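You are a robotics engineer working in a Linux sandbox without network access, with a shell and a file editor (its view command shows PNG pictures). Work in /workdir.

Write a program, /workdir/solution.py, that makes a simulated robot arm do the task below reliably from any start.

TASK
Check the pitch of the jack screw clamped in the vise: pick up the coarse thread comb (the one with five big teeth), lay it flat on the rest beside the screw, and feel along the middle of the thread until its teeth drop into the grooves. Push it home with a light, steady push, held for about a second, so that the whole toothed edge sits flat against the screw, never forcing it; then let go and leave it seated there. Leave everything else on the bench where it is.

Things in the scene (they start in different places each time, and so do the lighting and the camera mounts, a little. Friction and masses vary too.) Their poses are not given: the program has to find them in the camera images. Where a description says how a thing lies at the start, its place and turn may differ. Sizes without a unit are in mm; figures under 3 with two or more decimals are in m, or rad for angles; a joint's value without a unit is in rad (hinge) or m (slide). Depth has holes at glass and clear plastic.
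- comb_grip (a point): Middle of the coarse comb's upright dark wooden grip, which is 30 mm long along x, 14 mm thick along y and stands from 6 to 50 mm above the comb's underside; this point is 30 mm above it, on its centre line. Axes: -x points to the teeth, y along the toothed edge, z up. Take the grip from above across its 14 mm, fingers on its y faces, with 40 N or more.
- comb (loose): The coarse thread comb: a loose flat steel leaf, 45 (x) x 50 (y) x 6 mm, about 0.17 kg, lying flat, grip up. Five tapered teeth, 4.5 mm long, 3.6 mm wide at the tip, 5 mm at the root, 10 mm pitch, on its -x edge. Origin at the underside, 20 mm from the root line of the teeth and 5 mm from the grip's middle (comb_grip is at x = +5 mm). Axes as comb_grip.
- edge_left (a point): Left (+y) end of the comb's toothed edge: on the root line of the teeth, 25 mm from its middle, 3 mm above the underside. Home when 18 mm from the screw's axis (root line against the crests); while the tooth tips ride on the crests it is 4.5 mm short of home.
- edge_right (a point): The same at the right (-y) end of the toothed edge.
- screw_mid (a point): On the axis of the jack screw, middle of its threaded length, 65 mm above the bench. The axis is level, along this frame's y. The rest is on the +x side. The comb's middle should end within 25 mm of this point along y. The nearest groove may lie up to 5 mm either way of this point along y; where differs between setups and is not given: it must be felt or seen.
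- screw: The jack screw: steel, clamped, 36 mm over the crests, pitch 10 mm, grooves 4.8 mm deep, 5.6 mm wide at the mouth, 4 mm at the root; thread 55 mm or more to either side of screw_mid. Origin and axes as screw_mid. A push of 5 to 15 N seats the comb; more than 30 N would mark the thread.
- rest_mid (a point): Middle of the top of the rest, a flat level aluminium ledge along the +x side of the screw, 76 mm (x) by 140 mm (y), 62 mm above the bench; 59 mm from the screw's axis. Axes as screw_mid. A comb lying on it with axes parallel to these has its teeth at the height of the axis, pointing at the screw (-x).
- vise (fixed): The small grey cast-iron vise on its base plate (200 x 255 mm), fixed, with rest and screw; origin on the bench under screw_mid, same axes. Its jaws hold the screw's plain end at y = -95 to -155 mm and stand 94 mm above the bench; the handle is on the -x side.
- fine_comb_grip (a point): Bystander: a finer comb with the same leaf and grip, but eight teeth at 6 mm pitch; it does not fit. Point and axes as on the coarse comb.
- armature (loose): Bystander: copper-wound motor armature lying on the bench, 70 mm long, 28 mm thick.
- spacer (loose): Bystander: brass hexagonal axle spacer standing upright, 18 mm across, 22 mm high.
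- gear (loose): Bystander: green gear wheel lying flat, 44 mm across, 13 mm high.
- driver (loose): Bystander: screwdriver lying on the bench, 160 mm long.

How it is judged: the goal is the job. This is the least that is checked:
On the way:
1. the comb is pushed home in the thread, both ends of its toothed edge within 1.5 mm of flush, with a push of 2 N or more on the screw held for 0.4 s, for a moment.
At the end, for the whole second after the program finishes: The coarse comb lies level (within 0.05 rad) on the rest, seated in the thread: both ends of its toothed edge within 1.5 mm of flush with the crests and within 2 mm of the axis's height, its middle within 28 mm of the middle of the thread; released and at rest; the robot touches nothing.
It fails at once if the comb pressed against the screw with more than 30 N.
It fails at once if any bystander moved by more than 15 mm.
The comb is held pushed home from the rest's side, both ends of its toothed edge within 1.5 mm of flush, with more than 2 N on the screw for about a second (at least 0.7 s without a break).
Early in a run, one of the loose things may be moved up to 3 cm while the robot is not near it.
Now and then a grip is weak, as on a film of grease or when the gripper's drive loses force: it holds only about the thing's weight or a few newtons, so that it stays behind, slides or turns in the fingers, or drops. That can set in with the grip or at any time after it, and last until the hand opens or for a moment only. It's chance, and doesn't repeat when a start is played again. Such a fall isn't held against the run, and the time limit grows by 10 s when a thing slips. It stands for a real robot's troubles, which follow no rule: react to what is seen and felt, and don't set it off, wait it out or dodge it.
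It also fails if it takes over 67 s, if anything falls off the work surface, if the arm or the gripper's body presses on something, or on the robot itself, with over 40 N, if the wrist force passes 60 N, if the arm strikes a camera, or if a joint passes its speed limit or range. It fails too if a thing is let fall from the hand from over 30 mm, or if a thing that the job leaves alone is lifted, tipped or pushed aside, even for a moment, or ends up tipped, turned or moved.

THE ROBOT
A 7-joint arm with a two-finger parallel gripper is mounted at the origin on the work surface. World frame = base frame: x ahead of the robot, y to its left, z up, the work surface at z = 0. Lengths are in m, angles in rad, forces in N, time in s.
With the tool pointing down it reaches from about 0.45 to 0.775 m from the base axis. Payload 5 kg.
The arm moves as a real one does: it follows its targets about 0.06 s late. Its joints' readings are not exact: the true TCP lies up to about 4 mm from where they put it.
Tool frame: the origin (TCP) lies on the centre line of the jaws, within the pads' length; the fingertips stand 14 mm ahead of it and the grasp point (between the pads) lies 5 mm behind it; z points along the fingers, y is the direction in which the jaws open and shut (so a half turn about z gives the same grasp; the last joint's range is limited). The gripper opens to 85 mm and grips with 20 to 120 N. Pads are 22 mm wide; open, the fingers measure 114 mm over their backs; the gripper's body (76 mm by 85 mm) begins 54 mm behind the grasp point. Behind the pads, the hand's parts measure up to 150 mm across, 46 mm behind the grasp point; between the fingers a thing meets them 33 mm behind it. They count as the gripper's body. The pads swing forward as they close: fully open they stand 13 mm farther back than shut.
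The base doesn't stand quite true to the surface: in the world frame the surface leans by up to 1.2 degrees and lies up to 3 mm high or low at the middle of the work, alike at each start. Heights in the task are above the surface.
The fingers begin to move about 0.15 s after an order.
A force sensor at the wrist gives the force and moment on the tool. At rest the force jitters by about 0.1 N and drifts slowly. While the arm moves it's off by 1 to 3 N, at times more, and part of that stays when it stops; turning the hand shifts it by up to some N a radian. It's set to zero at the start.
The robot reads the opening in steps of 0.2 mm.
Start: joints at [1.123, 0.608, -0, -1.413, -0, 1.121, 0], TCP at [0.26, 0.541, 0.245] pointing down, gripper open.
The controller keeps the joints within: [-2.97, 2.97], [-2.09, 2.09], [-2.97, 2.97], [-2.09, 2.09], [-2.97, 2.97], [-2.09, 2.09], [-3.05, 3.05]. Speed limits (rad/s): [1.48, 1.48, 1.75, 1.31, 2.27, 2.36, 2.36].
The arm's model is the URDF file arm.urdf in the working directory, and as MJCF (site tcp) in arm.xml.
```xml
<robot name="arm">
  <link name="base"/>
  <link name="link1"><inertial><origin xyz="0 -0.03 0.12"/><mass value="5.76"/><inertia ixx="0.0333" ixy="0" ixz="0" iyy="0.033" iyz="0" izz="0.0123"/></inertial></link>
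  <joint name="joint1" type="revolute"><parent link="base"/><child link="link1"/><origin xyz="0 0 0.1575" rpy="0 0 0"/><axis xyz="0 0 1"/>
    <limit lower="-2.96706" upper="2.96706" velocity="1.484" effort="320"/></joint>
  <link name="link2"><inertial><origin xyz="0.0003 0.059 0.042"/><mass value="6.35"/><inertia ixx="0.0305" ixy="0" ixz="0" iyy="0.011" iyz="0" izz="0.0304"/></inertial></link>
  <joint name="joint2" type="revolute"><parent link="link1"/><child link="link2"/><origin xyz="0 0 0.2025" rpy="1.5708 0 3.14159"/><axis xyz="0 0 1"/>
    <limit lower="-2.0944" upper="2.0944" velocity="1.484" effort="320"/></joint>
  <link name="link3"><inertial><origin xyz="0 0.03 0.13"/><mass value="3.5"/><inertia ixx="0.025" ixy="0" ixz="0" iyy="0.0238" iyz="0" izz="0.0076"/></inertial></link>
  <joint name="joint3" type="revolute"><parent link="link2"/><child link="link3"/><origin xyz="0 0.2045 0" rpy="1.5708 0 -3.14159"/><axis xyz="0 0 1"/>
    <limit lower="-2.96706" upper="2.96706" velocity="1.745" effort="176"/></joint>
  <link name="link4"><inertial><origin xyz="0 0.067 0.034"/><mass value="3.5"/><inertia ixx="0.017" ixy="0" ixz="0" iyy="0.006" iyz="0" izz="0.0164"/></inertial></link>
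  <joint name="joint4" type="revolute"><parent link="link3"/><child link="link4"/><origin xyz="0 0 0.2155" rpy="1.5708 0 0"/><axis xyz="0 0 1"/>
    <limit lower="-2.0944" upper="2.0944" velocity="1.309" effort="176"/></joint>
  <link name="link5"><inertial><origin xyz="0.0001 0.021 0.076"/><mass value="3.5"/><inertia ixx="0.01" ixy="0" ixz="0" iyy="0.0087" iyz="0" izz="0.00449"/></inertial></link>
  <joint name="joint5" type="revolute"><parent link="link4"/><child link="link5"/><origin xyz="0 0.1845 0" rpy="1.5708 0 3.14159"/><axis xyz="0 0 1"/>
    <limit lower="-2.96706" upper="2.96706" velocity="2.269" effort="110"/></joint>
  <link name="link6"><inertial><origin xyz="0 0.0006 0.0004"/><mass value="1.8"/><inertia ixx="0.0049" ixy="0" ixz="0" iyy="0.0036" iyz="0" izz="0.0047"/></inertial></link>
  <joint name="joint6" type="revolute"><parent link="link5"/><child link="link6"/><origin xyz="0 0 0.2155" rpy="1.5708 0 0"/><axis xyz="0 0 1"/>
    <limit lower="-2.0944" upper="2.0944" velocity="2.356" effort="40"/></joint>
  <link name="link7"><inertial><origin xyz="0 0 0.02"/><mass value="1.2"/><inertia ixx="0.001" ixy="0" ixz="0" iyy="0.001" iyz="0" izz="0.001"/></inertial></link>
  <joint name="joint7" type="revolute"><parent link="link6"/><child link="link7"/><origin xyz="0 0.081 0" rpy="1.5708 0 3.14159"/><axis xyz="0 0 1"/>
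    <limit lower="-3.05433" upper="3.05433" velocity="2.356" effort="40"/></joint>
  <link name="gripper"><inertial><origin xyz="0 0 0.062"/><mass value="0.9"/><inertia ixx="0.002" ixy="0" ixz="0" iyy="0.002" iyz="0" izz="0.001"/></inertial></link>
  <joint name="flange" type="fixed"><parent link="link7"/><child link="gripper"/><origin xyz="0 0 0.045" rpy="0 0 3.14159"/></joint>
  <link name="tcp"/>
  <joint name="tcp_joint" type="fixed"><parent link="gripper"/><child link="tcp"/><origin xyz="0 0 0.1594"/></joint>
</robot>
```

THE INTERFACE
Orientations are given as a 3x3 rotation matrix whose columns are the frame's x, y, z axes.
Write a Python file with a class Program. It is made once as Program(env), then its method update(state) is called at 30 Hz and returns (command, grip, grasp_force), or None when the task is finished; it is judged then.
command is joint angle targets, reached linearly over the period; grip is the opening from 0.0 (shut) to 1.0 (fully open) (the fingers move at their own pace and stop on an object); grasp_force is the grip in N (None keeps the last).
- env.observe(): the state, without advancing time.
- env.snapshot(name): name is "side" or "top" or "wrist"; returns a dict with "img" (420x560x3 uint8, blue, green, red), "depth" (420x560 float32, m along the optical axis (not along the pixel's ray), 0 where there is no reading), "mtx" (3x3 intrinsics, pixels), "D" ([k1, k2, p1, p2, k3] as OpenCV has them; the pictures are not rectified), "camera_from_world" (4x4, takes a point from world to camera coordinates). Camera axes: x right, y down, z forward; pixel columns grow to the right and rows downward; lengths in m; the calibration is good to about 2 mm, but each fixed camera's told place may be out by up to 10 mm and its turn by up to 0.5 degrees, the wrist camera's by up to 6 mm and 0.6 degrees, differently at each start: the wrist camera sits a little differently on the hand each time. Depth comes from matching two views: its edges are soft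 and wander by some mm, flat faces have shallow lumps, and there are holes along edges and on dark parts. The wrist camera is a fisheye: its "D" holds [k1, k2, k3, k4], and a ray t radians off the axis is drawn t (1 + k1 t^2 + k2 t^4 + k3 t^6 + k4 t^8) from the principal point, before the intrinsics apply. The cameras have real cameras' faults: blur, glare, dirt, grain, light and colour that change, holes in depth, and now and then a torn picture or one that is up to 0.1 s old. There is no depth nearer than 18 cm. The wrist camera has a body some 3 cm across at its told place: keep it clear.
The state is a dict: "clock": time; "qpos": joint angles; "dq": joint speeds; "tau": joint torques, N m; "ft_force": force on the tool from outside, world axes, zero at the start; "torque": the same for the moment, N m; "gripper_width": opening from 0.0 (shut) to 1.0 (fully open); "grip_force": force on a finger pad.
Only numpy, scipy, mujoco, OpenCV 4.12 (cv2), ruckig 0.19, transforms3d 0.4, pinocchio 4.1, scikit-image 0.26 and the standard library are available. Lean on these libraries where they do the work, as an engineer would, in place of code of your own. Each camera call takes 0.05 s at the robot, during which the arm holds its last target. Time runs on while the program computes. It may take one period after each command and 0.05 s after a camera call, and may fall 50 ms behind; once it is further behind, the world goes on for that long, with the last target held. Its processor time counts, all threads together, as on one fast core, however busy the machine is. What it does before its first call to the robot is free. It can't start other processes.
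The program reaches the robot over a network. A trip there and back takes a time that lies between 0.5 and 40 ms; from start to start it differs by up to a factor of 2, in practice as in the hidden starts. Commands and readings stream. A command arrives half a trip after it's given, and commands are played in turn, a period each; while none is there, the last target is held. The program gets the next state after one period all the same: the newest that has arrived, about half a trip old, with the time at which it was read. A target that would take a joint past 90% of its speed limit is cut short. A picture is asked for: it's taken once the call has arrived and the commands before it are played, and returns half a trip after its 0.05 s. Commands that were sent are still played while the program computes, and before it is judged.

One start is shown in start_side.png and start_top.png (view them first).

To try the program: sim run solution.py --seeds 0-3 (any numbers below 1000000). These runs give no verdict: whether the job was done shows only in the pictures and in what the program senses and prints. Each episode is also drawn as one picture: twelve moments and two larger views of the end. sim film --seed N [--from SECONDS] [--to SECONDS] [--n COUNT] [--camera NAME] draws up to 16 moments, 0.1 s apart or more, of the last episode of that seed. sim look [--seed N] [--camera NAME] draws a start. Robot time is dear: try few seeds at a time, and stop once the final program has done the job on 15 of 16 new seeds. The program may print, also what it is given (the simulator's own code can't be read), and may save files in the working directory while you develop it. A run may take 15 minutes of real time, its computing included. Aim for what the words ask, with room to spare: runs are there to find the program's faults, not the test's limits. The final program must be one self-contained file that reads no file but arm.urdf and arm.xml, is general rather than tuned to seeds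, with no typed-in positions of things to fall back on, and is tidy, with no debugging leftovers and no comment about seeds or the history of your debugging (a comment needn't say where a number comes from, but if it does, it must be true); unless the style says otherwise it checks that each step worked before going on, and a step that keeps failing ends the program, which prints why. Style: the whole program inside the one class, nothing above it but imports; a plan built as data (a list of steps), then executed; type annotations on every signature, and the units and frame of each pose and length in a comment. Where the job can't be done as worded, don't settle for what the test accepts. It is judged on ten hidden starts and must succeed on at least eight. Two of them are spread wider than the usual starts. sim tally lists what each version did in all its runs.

View /workdir/start_side.png

View /workdir/start_top.png

```bash
cd /workdir; ls -la; cat arm.xml; sim --help; sim run --help; nproc
```

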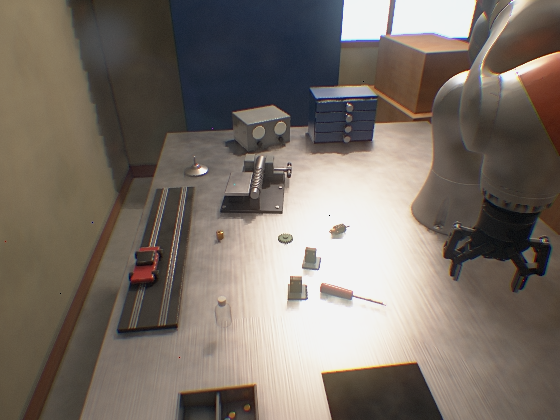

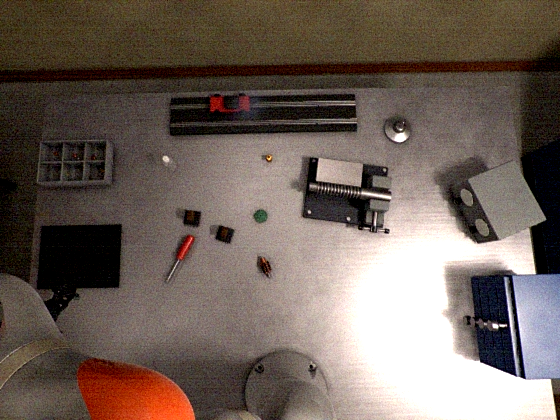

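```text
total 744
drwxr-xr-x  3 agent agent   4096 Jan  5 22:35 .
drwxr-xr-x 23 root  root    4096 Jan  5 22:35 ..
-rw-r--r--  1 agent agent   3293 Jan  1  1970 arm.urdf
-rw-r--r--  1 agent agent   2247 Jan  1  1970 arm.xml
drwxr-xr-x  2 agent agent   4096 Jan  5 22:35 pics
-rw-r--r--  1 agent agent 296256 Jan  1  1970 start_side.png
-rw-r--r--  1 agent agent 440978 Jan  1  1970 start_top.png
<mujoco model="arm">
  <compiler angle="radian" eulerseq="XYZ"/>
  <worldbody>
    <body name="link1" pos="0 0 0.1575" euler="0 0 0">
      <joint name="joint1" axis="0 0 1" range="-2.96706 2.96706" armature="6.59"/>
      <inertial pos="0 -0.03 0.12" mass="5.76" fullinertia="0.0333 0.033 0.0123 0 0 0"/>
      <body name="link2" pos="0 0 0.2025" euler="1.5708 0 3.14159">
        <joint name="joint2" axis="0 0 1" range="-2.0944 2.0944" armature="6.58"/>
        <inertial pos="0.0003 0.059 0.042" mass="6.35" fullinertia="0.0305 0.011 0.0304 0 0 0"/>
        <body name="link3" pos="0 0.2045 0" euler="1.5708 0 -3.14159">
          <joint name="joint3" axis="0 0 1" range="-2.96706 2.96706" armature="3.12"/>
          <inertial pos="0 0.03 0.13" mass="3.5" fullinertia="0.025 0.0238 0.0076 0 0 0"/>
          <body name="link4" pos="0 0 0.2155" euler="1.5708 0 0">
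            <joint name="joint4" axis="0 0 1" range="-2.0944 2.0944" armature="3.12"/>
            <inertial pos="0 0.067 0.034" mass="3.5" fullinertia="0.017 0.006 0.0164 0 0 0"/>
            <body name="link5" pos="0 0.1845 0" euler="1.5708 0 3.14159">
              <joint name="joint5" axis="0 0 1" range="-2.96706 2.96706" armature="1.76"/>
              <inertial pos="0.0001 0.021 0.076" mass="3.5" fullinertia="0.01 0.0087 0.00449 0 0 0"/>
              <body name="link6" pos="0 0 0.2155" euler="1.5708 0 0">
                <joint name="joint6" axis="0 0 1" range="-2.0944 2.0944" armature="0.512"/>
                <inertial pos="0 0.0006 0.0004" mass="1.8" fullinertia="0.0049 0.0036 0.0047 0 0 0"/>
                <body name="link7" pos="0 0.081 0" euler="1.5708 0 3.14159">
                  <joint name="joint7" axis="0 0 1" range="-3.05433 3.05433" armature="0.504"/>
                  <inertial pos="0 0 0.02" mass="1.2" fullinertia="0.001 0.001 0.001 0 0 0"/>
                  <body name="gripper" pos="0 0 0.045" euler="0 0 3.14159">
                    <inertial pos="0 0 0.062" mass="0.9" diaginertia="0.002 0.002 0.001"/>
                    <site name="tcp" pos="0 0 0.1594"/>
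                  </body>
                </body>
              </body>
            </body>
          </body>
        </body>
      </body>
    </body>
  </worldbody>
</mujoco>usage: sim [-h] {run,look,film,tally} ...

positional arguments:
  {run,look,film,tally}

options:
  -h, --help            show this help message and exit
usage: sim run [-h] [--seeds SEEDS] [--film] program

positional arguments:
  program

options:
  -h, --help     show this help message and exit
  --seeds SEEDS
  --film
4
```

```bash
cd /workdir; sim look --help; sim film --help; sim tally; for s in 1 2 3 4; do sim look --seed $s --camera top; done; sim look --seed 1 --camera wrist; ls pics
```

```text
usage: sim look [-h] [--seed SEED] [--camera CAMERA]

options:
  -h, --help       show this help message and exit
  --seed SEED
  --camera CAMERA
usage: sim film [-h] [--seed SEED] [--from START] [--to STOP] [--n N]
                [--camera CAMERA]

options:
  -h, --help       show this help message and exit
  --seed SEED
  --from START
  --to STOP
  --n N
  --camera CAMERA
no runs yet
picture: /workdir/pics/look_1.png
picture: /workdir/pics/look_2.png
picture: /workdir/pics/look_3.png
picture: /workdir/pics/look_4.png
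picture: /workdir/pics/look_5.png
look_1.png
look_2.png
look_3.png
look_4.png
look_5.png
```

```bash
cd /workdir; for s in 5 6 7 8 9 10 11 12; do sim look --seed $s --camera top; done; python3 -c "
import cv2,numpy as np
ims=[cv2.imread(f'pics/look_{i}.png') for i in [1,2,3,4,6,7,8,9,10,11,12,13]]
print(ims[0].shape)
cv2.imwrite('m.png',np.vstack([np.hstack(ims[i:i+3]) for i in range(0,12,3)]))"
```

View /workdir/m.png

View /workdir/pics/look_5.png

```text
picture: /workdir/pics/look_6.png
picture: /workdir/pics/look_7.png
picture: /workdir/pics/look_8.png
picture: /workdir/pics/look_9.png
picture: /workdir/pics/look_10.png
picture: /workdir/pics/look_11.png
picture: /workdir/pics/look_12.png
picture: /workdir/pics/look_13.png
(420, 560, 3)
```

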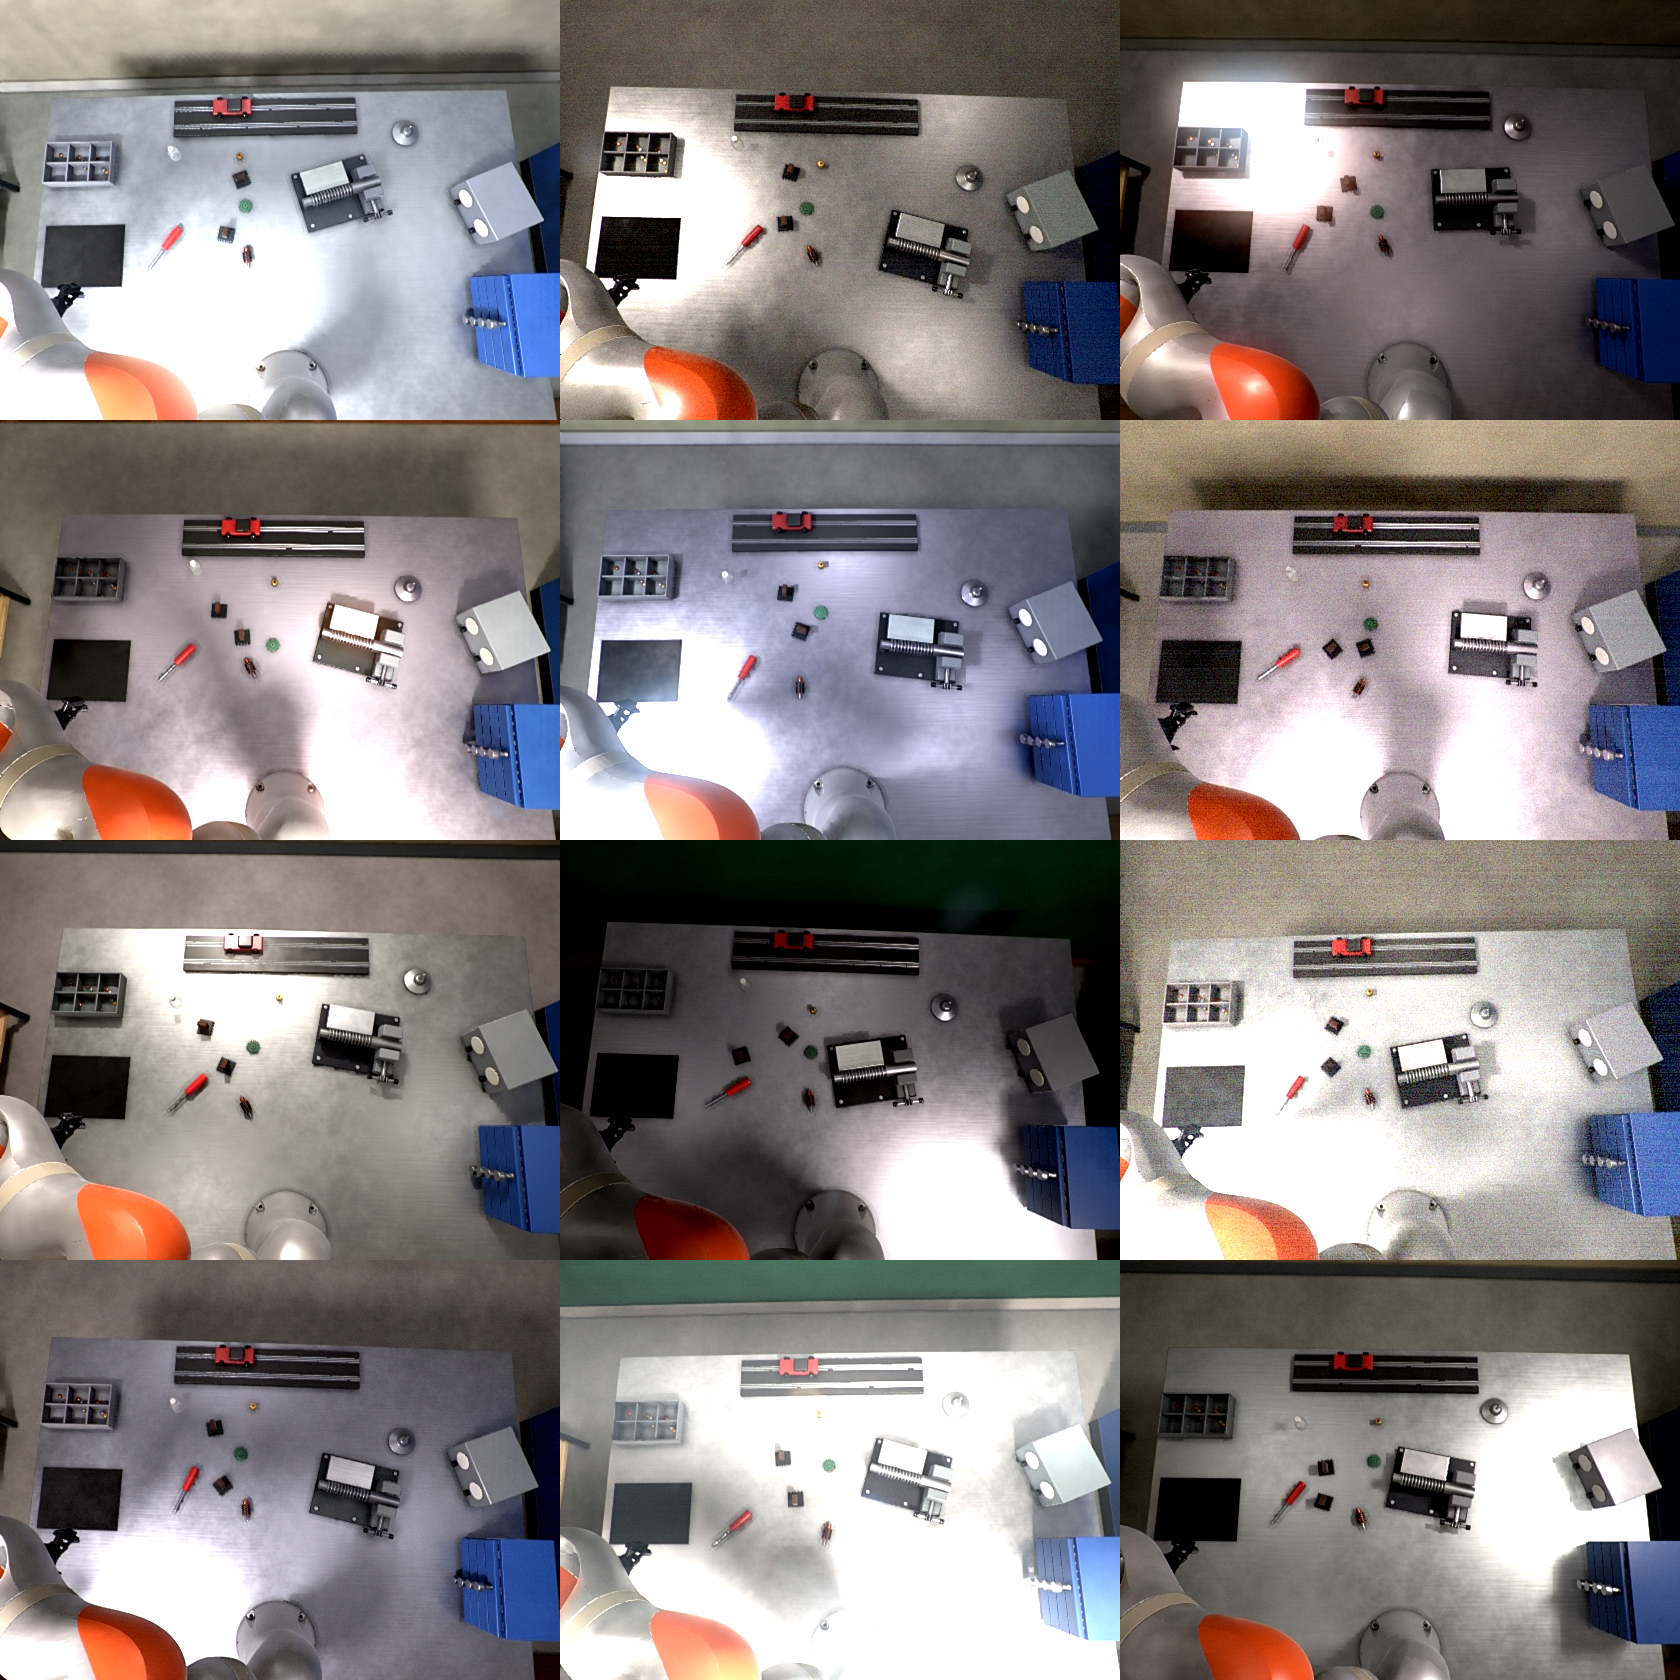

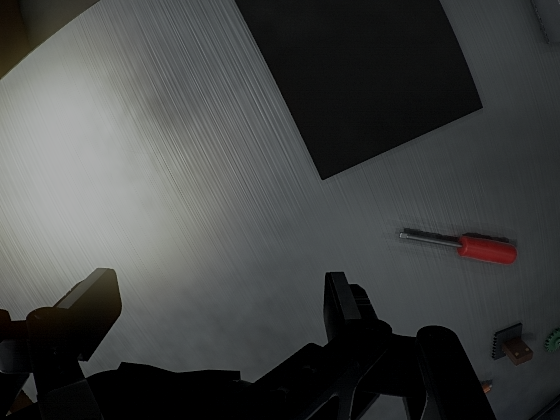

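```bash
cd /workdir; mkdir -p data; cat > cap0.py <<'E'
import numpy as np, pickle, time, os
class Program:
    def __init__(s, env):
        s.env=env
    def update(s, st):
        d={'state':st}
        for n in ['top','side','wrist']:
            d[n]=[s.env.snapshot(n) for _ in range(3)]
        f=f'/workdir/data/s0_{time.time_ns()}.pkl'
        pickle.dump(d,open(f,'wb')); print(f, s.env.observe())
        return None
E
sim run cap0.py --seeds 0-3; ls data
```

```text
seed 0: ran (1.87 s)
  peaks (forces smoothed over 0.04 s; joint_speed as a share of its limit): {'wrist_N': 0.03, 'joint_speed': 0.0}
  printed:
    /workdir/data/s0_1799188608189788946.pkl {'clock': 0.5583, 'qpos': array([ 1.12300109e+00,  6.07800571e-01,  1.15686571e-06, -1.41319903e+00,
           -3.52469349e-06,  1.12060197e+00, -8.58434600e-07]), 'dq': array([ 0.00130201, -0.00031029, -0.00046374,  0.00123247,  0.00061802,
            0.0004678 ,  0.00133153]), 'tau': array([-4.23154999e-01, -5.83408236e+01, -7.28844520e-01,  2.38048494e+01,
           -6.47656227e-01,  1.91843935e-02,  5.98145671e-03]), 'ft_force': array([-0.23992962, -0.03567425,  0.08556843]), 'torque': array([ 0.01728735, -0.00561679, -0.00252221]), 'grip_force': 0.0, 'gripper_width': 0.9995081967213115}
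seed 1: ran (1.94 s)
  peaks (forces smoothed over 0.04 s; joint_speed as a share of its limit): {'wrist_N': 0.03, 'joint_speed': 0.0}
  printed:
    /workdir/data/s0_1799188608247746402.pkl {'clock': 0.6333, 'qpos': array([ 1.12300102e+00,  6.07800336e-01, -1.36840289e-06, -1.41320111e+00,
            1.29526047e-06,  1.12060428e+00, -9.22350100e-07]), 'dq': array([ 1.19642276e-03, -1.26570539e-03, -4.68691156e-06, -1.51088759e-04,
           -4.34985613e-04, -4.14768437e-04,  2.10483192e-03]), 'tau': array([-4.15752515e-01, -5.83396592e+01, -7.33288946e-01,  2.38110888e+01,
           -6.48576749e-01,  1.60073923e-02,  4.58675589e-03]), 'ft_force': array([-0.05547008,  0.15831235, -0.06463236]), 'torque': array([-0.00974956,  0.0061135 ,  0.00075647]), 'grip_force': 0.0, 'gripper_width': 0.9995081967213115}
seed 2: ran (1.9 s)
  peaks (forces smoothed over 0.04 s; joint_speed as a share of its limit): {'wrist_N': 0.03, 'joint_speed': 0.0}
  printed:
    /workdir/data/s0_1799188607666115985.pkl {'clock': 0.5917, 'qpos': array([ 1.12299761e+00,  6.07801964e-01, -2.68581198e-06, -1.41319876e+00,
           -6.33902167e-07,  1.12060150e+00, -3.16947799e-08]), 'dq': array([-0.00083338,  0.00080109,  0.00356313,  0.00070944, -0.00037974,
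            0.00028964, -0.001522  ]), 'tau': array([-4.25130432e-01, -5.83292110e+01, -7.27173576e-01,  2.38039346e+01,
           -6.49787771e-01,  3.00905112e-02, -9.33207814e-03]), 'ft_force': array([ 0.06643576, -0.11742454, -0.0801942 ]), 'torque': array([-0.01207564, -0.00343025, -0.00907084]), 'grip_force': 0.0, 'gripper_width': 0.9995081967213115}
seed 3: ran (1.87 s)
  peaks (forces smoothed over 0.04 s; joint_speed as a share of its limit): {'wrist_N': 0.03, 'joint_speed': 0.0}
  printed:
    /workdir/data/s0_1799188607829784309.pkl {'clock': 0.5667, 'qpos': array([ 1.12300394e+00,  6.07800562e-01, -3.86334983e-07, -1.41319674e+00,
            1.23543587e-06,  1.12060025e+00, -2.32113308e-06]), 'dq': array([ 0.00196965, -0.00016723, -0.00108793,  0.00076058,  0.00175754,
           -0.00108732,  0.00120943]), 'tau': array([-4.24472394e-01, -5.83379971e+01, -7.24775499e-01,  2.38082540e+01,
           -6.53442576e-01,  2.29160516e-02, -2.41194790e-04]), 'ft_force': array([ 0.00398061, -0.04501655, -0.02011751]), 'torque': array([ 0.00490509, -0.00148262, -0.00436523]), 'grip_force': 0.0, 'gripper_width': 0.9995081967213115}
4 run
s0_1799188607666115985.pkl
s0_1799188607829784309.pkl
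s0_1799188608189788946.pkl
s0_1799188608247746402.pkl
```

```bash
cd /workdir; mv data/s0_1799188608189788946.pkl data/s0_0.pkl; mv data/s0_1799188608247746402.pkl data/s0_1.pkl; mv data/s0_1799188607666115985.pkl data/s0_2.pkl; mv data/s0_1799188607829784309.pkl data/s0_3.pkl
cat > an0.py <<'E'
import numpy as np, pickle, cv2, mujoco
np.set_printoptions(precision=4,suppress=True)
m=mujoco.MjModel.from_xml_path('arm.xml'); D=mujoco.MjData(m)
rows=[]
for s in range(4):
    d=pickle.load(open(f'data/s0_{s}.pkl','rb'))
    D.qpos[:]=d['state']['qpos']; mujoco.mj_kinematics(m,D)
    T=np.eye(4);T[:3,:3]=D.site_xmat[0].reshape(3,3);T[:3,3]=D.site_xpos[0]
    if s==0: print(T)
    for n in ['top','side','wrist']:
        c=d[n][0]; W=np.linalg.inv(c['camera_from_world'])
        if s<2: print(n,c['mtx'].ravel(),c['D']); print(W)
        if n=='wrist': print(np.linalg.inv(T)@W)
    row=[]
    for n in ['top','side']:
        c=d[n][0]; W=np.linalg.inv(c['camera_from_world'])
        uv=np.stack(np.meshgrid(np.arange(560),np.arange(420)),-1).reshape(-1,1,2).astype(float)
        r=cv2.undistortPoints(uv,c['mtx'],np.array(c['D'])).reshape(-1,2)
        P=np.c_[r,np.ones(len(r))]*c['depth'].reshape(-1,1)@W[:3,:3].T+W[:3,3]
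        z=P[:,2].reshape(420,560)
        im=cv2.applyColorMap(np.clip((z+0.02)/0.12*255,0,255).astype(np.uint8),cv2.COLORMAP_TURBO); im[c['depth']==0]=0
        row.append(cv2.resize(im[100:330,120:440],None,fx=2.5,fy=2.5,interpolation=0))
    rows.append(np.hstack(row))
cv2.imwrite('m.png',np.vstack(rows[:3]))
E
python3 an0.py
```

View /workdir/m.png

```text
[[ 0.433   0.9014 -0.      0.2598]
 [ 0.9014 -0.433  -0.      0.5408]
 [-0.     -0.     -1.      0.2453]
 [ 0.      0.      0.      1.    ]]
top [381.7275   0.     271.275    0.     380.7387 211.6262   0.       0.
   1.    ] [-0.0514  0.0538 -0.0002  0.0007 -0.0175]
[[-0.0101 -0.9841  0.1775  0.3361]
 [-0.9999  0.0105  0.0013  0.0271]
 [-0.0031 -0.1774 -0.9841  1.194 ]
 [ 0.      0.      0.      1.    ]]
side [403.4275   0.     281.775    0.     403.2992 209.2258   0.       0.
   1.    ] [ 0.0076 -0.0499 -0.0001 -0.0005  0.0331]
[[-0.993   0.0407 -0.1106  0.6649]
 [ 0.1147  0.5473 -0.8291  0.9791]
 [ 0.0268 -0.836  -0.5481  0.6904]
 [ 0.      0.      0.      1.    ]]
wrist [366.8875   0.     279.5      0.     366.625  209.5      0.       0.
   1.    ] [-0.012  0.     0.     0.   ]
[[ 0.9015 -0.4172 -0.1151  0.3081]
 [-0.4328 -0.8694 -0.2383  0.5918]
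 [-0.0007  0.2647 -0.9643  0.3744]
 [ 0.      0.      0.      1.    ]]
[[ 0.0002 -0.9643 -0.2647  0.0669]
 [ 1.      0.0004 -0.0006  0.0215]
 [ 0.0007 -0.2647  0.9643 -0.129 ]
 [ 0.      0.      0.      1.    ]]
top [381.7275   0.     271.275    0.     380.7387 211.6262   0.       0.
   1.    ] [-0.0514  0.0538 -0.0002  0.0007 -0.0175]
[[-0.0201 -0.9825  0.185   0.3129]
 [-0.9997  0.0217  0.0067  0.0388]
 [-0.0106 -0.1848 -0.9827  1.2127]
 [ 0.      0.      0.      1.    ]]
side [403.4275   0.     281.775    0.     403.2992 209.2258   0.       0.
   1.    ] [ 0.0076 -0.0499 -0.0001 -0.0005  0.0331]
[[-0.9896  0.0887 -0.1135  0.6643]
 [ 0.1436  0.5458 -0.8255  0.9932]
 [-0.0112 -0.8332 -0.5529  0.7065]
 [ 0.      0.      0.      1.    ]]
wrist [366.8875   0.     279.5      0.     366.625  209.5      0.       0.
   1.    ] [-0.012  0.     0.     0.   ]
[[ 0.9015 -0.4172 -0.1151  0.3081]
 [-0.4328 -0.8694 -0.2383  0.5918]
 [-0.0007  0.2647 -0.9643  0.3744]
 [ 0.      0.      0.      1.    ]]
[[ 0.0002 -0.9643 -0.2647  0.0669]
 [ 1.      0.0004 -0.0006  0.0215]
 [ 0.0007 -0.2647  0.9643 -0.129 ]
 [ 0.      0.      0.      1.    ]]
[[ 0.0002 -0.9643 -0.2647  0.0669]
 [ 1.      0.0004 -0.0006  0.0215]
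 [ 0.0007 -0.2647  0.9643 -0.129 ]
 [ 0.      0.      0.      1.    ]]
[[ 0.0002 -0.9643 -0.2647  0.0669]
 [ 1.      0.0004 -0.0006  0.0215]
 [ 0.0007 -0.2647  0.9643 -0.129 ]
 [ 0.      0.      0.      1.    ]]
```

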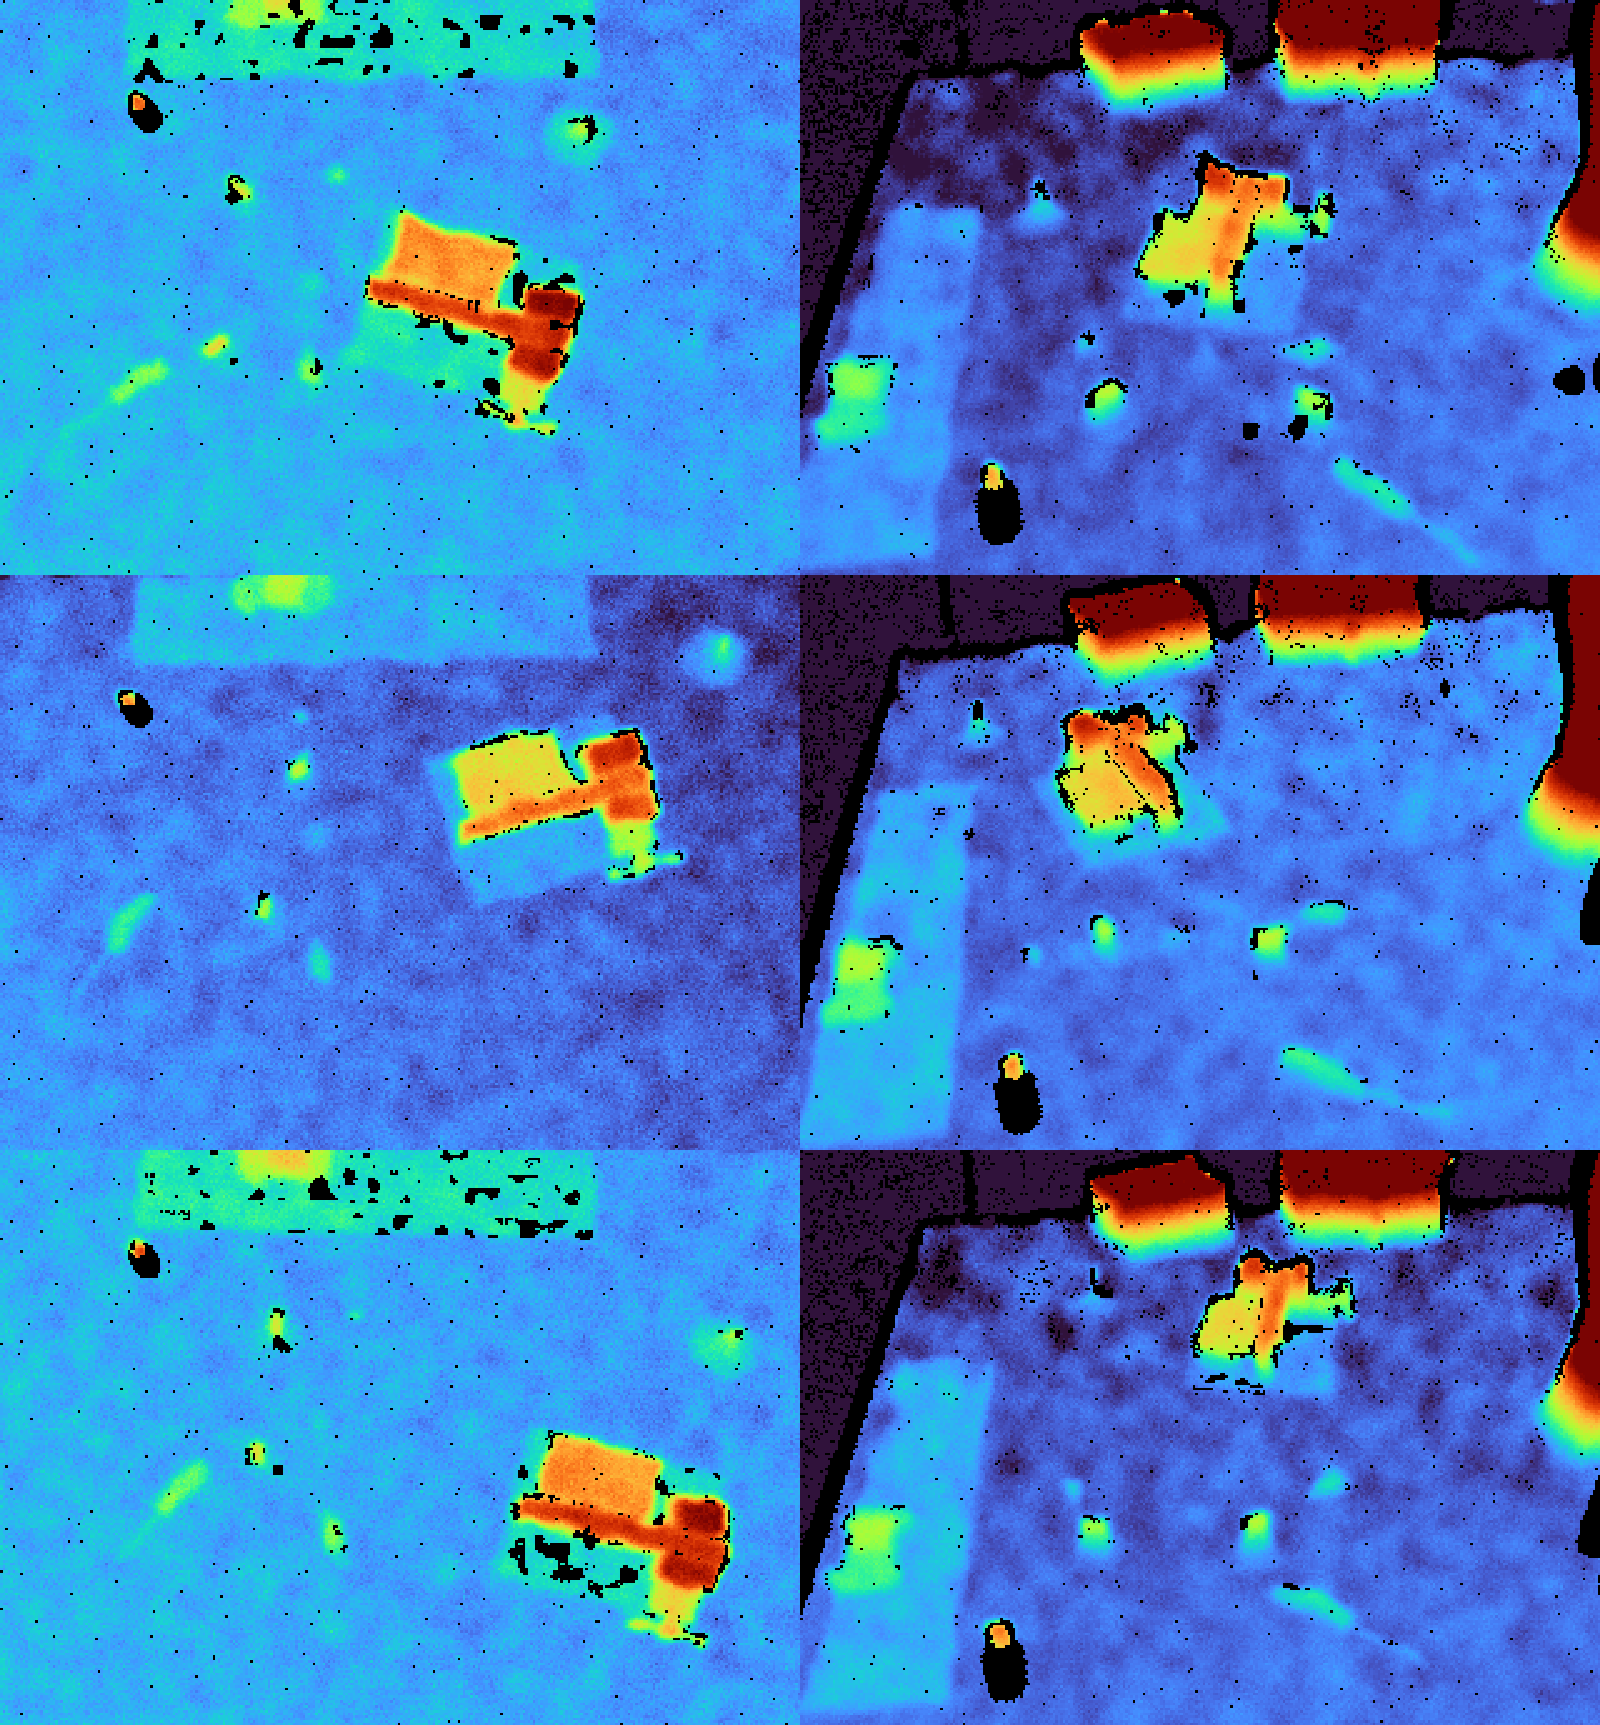

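```bash
cd /workdir; cat > base.py <<'E'
import numpy as np, cv2, mujoco, pickle, time
from scipy import ndimage
from scipy.spatial.transform import Rotation
class Base:
    DT=1/30
    def __init__(s, env):
        cv2.setNumThreads(1)
        s.env=env; s.m=mujoco.MjModel.from_xml_path('arm.xml'); s.d=mujoco.MjData(s.m); s.rays={}
        s.gen=None; s.grip=1.0; s.log={}
    def fk(s,q):
        s.d.qpos[:]=q; mujoco.mj_kinematics(s.m,s.d)
        T=np.eye(4);T[:3,:3]=s.d.site_xmat[0].reshape(3,3);T[:3,3]=s.d.site_xpos[0]; return T
    def ik(s,T,q):
        q=q.copy(); J=np.zeros((6,7)); c=[0,1,3,4,5,6]
        for _ in range(30):
            C=s.fk(q); e=np.r_[T[:3,3]-C[:3,3],Rotation.from_matrix(T[:3,:3]@C[:3,:3].T).as_rotvec()]
            if np.abs(e).max()<1e-7: break
            mujoco.mj_comPos(s.m,s.d); mujoco.mj_jacSite(s.m,s.d,J[:3],J[3:],0)
            q[c]+=np.clip(np.linalg.solve(J[:,c].T@J[:,c]+1e-6*np.eye(6),J[:,c].T@e),-.3,.3)
        return q
    def cloud(s,n,c):
        if n not in s.rays:
            uv=np.stack(np.meshgrid(np.arange(560),np.arange(420)),-1).reshape(-1,1,2).astype(float)
            f=cv2.fisheye.undistortPoints if n=='wrist' else cv2.undistortPoints
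            r=f(uv,np.array(c['mtx']),np.array(c['D'],float)).reshape(-1,2); s.rays[n]=np.c_[r,np.ones(len(r))]
        W=np.linalg.inv(c['camera_from_world']); z=c['depth'].ravel(); ok=z>0
        return (s.rays[n][ok]*z[ok,None])@W[:3,:3].T+W[:3,3]
    def plane(s,P):
        Q=P[(np.abs(P[:,2])<0.04)&(np.hypot(P[:,0],P[:,1])<0.85)&(P[:,0]>0.25)][::7]; A=np.c_[Q[:,:2],np.ones(len(Q))]; k=np.ones(len(Q),bool)
        for tol in (0.012,0.006,0.004,0.003,0.003):
            p=np.linalg.lstsq(A[k],Q[k,2],rcond=None)[0]; k=np.abs(A@p-Q[:,2])<tol
        return p
    G=0.004; O=np.array([0.2,-0.7]); SH=(190,350)
    def hmap(s,P):
        p=s.plane(P); h=P[:,2]-P[:,:2]@p[:2]-p[2]
        ij=np.rint((P[:,:2]-s.O)/s.G).astype(int); ok=(ij>=0).all(1)&(ij<s.SH).all(1)&(h>-0.02)&(h<0.2)
        H=np.full(s.SH,-1,np.float32); np.maximum.at(H,tuple(ij[ok].T),h[ok].astype(np.float32)); return H
    def vise(s,H):
        idx=ndimage.distance_transform_edt(H<-.5,return_distances=False,return_indices=True); F=H[tuple(idx)]
        n=45; F=np.pad(F,n); g=np.arange(-n,n+1)*s.G; X,Y=np.meshgrid(g,g,indexing='ij'); best=[]
        for yaw in np.radians(np.arange(-90,90,4)):
            x=X*np.cos(yaw)+Y*np.sin(yaw); y=-X*np.sin(yaw)+Y*np.cos(yaw)
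            T=np.full(x.shape,0.008,np.float32)
            T[(abs(x-.059)<.04)&(abs(y)<.07)]=.062; T[(abs(x)<.018)&(y<.07)&(y>-.155)]=.078; T[(abs(x)<.045)&(abs(y+.125)<.03)]=.09
            M=((x>-.06)&(x<.12)&(y<.095)&(y>-.155)).astype(np.float32)
            R=cv2.matchTemplate(F,T,cv2.TM_SQDIFF,mask=M)/M.sum(); i=np.unravel_index(R.argmin(),R.shape)
            best.append((np.sqrt(R[i]),*(s.O+np.array(i)*s.G),yaw))
        return min(best)
    def cands(s,H):
        lab,n=ndimage.label(ndimage.binary_dilation(H>0.025,iterations=1),np.ones((3,3))); out=[]
        for k in range(1,n+1):
            m=(lab==k)&(H>0.025); ij=np.argwhere(m); h=np.percentile(H[m],90); xy=s.O+ij.mean(0)*s.G
            if len(ij)>=4 and np.ptp(ij,axis=0).max()*s.G<0.07 and h<0.065 and .4<np.hypot(*xy)<.85: out.append((abs(h-.05),*xy,h,len(ij)))
        return sorted(out)
    def pose(s,p,yaw):
        T=np.eye(4); T[:3,:3]=Rotation.from_euler('z',yaw).as_matrix()@np.diag([1,-1,-1]); T[:3,3]=p; return T
    def move(s,T,v=0.3):
        A=s.fk(s.q); r=Rotation.from_matrix(T[:3,:3]@A[:3,:3].T).as_rotvec(); d=T[:3,3]-A[:3,3]
        n=int(30*max(np.linalg.norm(d)/v,np.linalg.norm(r)/0.8,0.6))
        for i in range(1,n+1):
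            u=i/n; u=u**3*(10-15*u+6*u*u); B=np.eye(4); B[:3,:3]=Rotation.from_rotvec(r*u).as_matrix()@A[:3,:3]; B[:3,3]=A[:3,3]+u*d
            s.q=s.ik(B,s.q); yield
        for i in range(9): yield
    def update(s,st):
        s.st=st
        if s.gen is None: s.q=np.array(st['qpos']); s.gen=s.run()
        try: next(s.gen)
        except StopIteration: return None
        return s.q,s.grip,60.
E
cat > an1.py <<'E'
from base import *
np.set_printoptions(precision=4,suppress=True)
b=Base(None)
for k in range(4):
    d=pickle.load(open(f'data/s0_{k}.pkl','rb'))
    Hs=[]
    for n in ['top','side']:
        P=b.cloud(n,d[n][0]); print(n,b.plane(P)); H=b.hmap(P); Hs.append(H)
        if n=='top':
            t=time.time(); print(np.array(b.vise(H)),time.time()-t)
        print(np.array(b.cands(H)))
    print('both',np.array(b.cands(np.maximum(*Hs))))
    print('wrist',b.plane(b.cloud('wrist',d['wrist'][0])))
    a=[x['depth'] for x in d['top']]; ok=(a[0]>0)&(a[1]>0); print(np.median(abs(a[0]-a[1])[ok]), ((a[0]==0)&(a[1]==0)).sum(),(a[0]==0).sum())
E
python3 an1.py
```

```text
top [-0.0074  0.0074  0.0106]
[ 0.0184  0.512  -0.04   -0.2443] 0.21860790252685547
[[ 0.0041  0.4655  0.2284  0.0459 29.    ]
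 [ 0.0043  0.6632  0.2008  0.0457 24.    ]
 [ 0.0082  0.2147  0.668   0.0418  6.    ]
 [ 0.0087  0.3471  0.6557  0.0587 13.    ]
 [ 0.0092  0.736  -0.2262  0.0408 25.    ]
 [ 0.0207  0.4309  0.1151  0.0293 14.    ]
 [ 0.022   0.4286  0.318   0.028  26.    ]]
side [-0.0134  0.0093 -0.0004]
[[ 0.0017  0.6561  0.1994  0.0517 34.    ]
 [ 0.0026  0.4074 -0.2451  0.0526  7.    ]
 [ 0.005   0.453   0.2197  0.045  46.    ]
 [ 0.0154  0.35   -0.209   0.0346  4.    ]
 [ 0.0219  0.7311 -0.2329  0.0281 18.    ]
 [ 0.0222  0.402  -0.293   0.0278  4.    ]
 [ 0.0225  0.429   0.1205  0.0275  8.    ]
 [ 0.023   0.4107  0.3404  0.027   9.    ]]
both [[ 0.0016  0.6581  0.1991  0.0516 44.    ]
 [ 0.0026  0.4074 -0.2451  0.0526  7.    ]
 [ 0.0046  0.4575  0.2224  0.0454 66.    ]
 [ 0.0082  0.2147  0.668   0.0418  6.    ]
 [ 0.0087  0.3471  0.6557  0.0587 13.    ]
 [ 0.0098  0.7346 -0.2299  0.0402 34.    ]
 [ 0.0154  0.35   -0.209   0.0346  4.    ]
 [ 0.0207  0.4306  0.1172  0.0293 20.    ]
 [ 0.0221  0.4263  0.3212  0.0279 33.    ]
 [ 0.0222  0.402  -0.293   0.0278  4.    ]]
wrist [-0.0074  0.0148  0.0058]
0.0029870272 6403 12051
top [-0.0071  0.0124 -0.0003]
[ 0.0195  0.584  -0.132   0.2443] 0.21923279762268066
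[[ 0.0013  0.2896  0.6235  0.0513 17.    ]
 [ 0.0028  0.253   0.66    0.0472  4.    ]
 [ 0.003   0.6514  0.1484  0.047  32.    ]
 [ 0.0083  0.4712  0.1922  0.0417 25.    ]
 [ 0.0228  0.4536  0.3685  0.0272 17.    ]]
side [-0.0099  0.0032  0.0027]
[[ 0.0014  0.654  -0.395   0.0514  4.    ]
 [ 0.0033  0.4817  0.1701  0.0467 49.    ]
 [ 0.0076  0.552  -0.325   0.0424  4.    ]
 [ 0.008   0.6567  0.1227  0.042  38.    ]
 [ 0.0207  0.4849  0.3391  0.0293 27.    ]]
both [[ 0.0013  0.2896  0.6235  0.0513 17.    ]
 [ 0.0014  0.654  -0.395   0.0514  4.    ]
 [ 0.0028  0.253   0.66    0.0472  4.    ]
 [ 0.0042  0.4781  0.1772  0.0458 71.    ]
 [ 0.0042  0.6541  0.1339  0.0458 65.    ]
 [ 0.0076  0.552  -0.325   0.0424  4.    ]
 [ 0.0208  0.4728  0.3505  0.0292 44.    ]]
wrist [-0.0025  0.0103  0.0036]
0.003032267 5897 8860
top [-0.002   0.0071  0.0078]
[ 0.0189  0.436  -0.228  -0.2443] 0.2137317657470703
[[ 0.0006  0.3371  0.6869  0.0494  7.    ]
 [ 0.0015  0.2806  0.636   0.0485 19.    ]
 [ 0.0057  0.5162  0.1835  0.0443 26.    ]
 [ 0.0073  0.6836  0.1639  0.0427 32.    ]
 [ 0.0095  0.3427  0.6347  0.0405  6.    ]
 [ 0.0099  0.208   0.638   0.0401  4.    ]
 [ 0.0153  0.6777 -0.4298  0.0347 24.    ]
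 [ 0.0209  0.4168  0.087   0.0291 20.    ]
 [ 0.0219  0.4605  0.2842  0.0281 22.    ]]
side [-0.0017  0.0084 -0.0059]
[[ 0.0022  0.5117  0.1752  0.0478 38.    ]
 [ 0.0053  0.6876  0.1634  0.0447 43.    ]
 [ 0.0128  0.786   0.2927  0.0372  6.    ]
 [ 0.0218  0.4694  0.2854  0.0282 17.    ]
 [ 0.0234  0.4173  0.0987  0.0266  6.    ]]
both [[ 0.0006  0.3371  0.6869  0.0494  7.    ]
 [ 0.0015  0.2806  0.636   0.0485 19.    ]
 [ 0.0023  0.513   0.1762  0.0477 45.    ]
 [ 0.0057  0.6859  0.1631  0.0443 56.    ]
 [ 0.0095  0.3427  0.6347  0.0405  6.    ]
 [ 0.0099  0.208   0.638   0.0401  4.    ]
 [ 0.0128  0.786   0.2927  0.0372  6.    ]
 [ 0.0153  0.6777 -0.4298  0.0347 24.    ]
 [ 0.0211  0.4169  0.0897  0.0289 26.    ]
 [ 0.0218  0.464   0.285   0.0282 36.    ]]
wrist [ 0.0058  0.0104 -0.0009]
0.0031225681 6302 11886
top [-0.0063 -0.0003  0.0103]
[ 0.0191  0.568  -0.168   0.0349] 0.21337056159973145
[[ 0.0016  0.2072  0.6472  0.0484  5.    ]
 [ 0.0039  0.5212  0.2668  0.0461 38.    ]
 [ 0.005   0.6271  0.196   0.045  26.    ]
 [ 0.0208  0.4183  0.0783  0.0292 14.    ]]
side [-0.0037 -0.0038  0.0121]
[[ 0.0008  0.5193  0.2748  0.0492 42.    ]
 [ 0.0048  0.6191  0.2039  0.0452 42.    ]
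 [ 0.0108  0.506  -0.42    0.0392  6.    ]
 [ 0.024   0.4625  0.3458  0.026  11.    ]]
both [[ 0.0006  0.5206  0.2713  0.0494 64.    ]
 [ 0.0016  0.2072  0.6472  0.0484  5.    ]
 [ 0.0048  0.622   0.2015  0.0452 60.    ]
 [ 0.0108  0.506  -0.42    0.0392  6.    ]
 [ 0.0208  0.4183  0.0783  0.0292 14.    ]
 [ 0.024   0.4625  0.3458  0.026  11.    ]]
wrist [-0.0042  0.0118  0.0056]
0.0029590726 7104 14348
```

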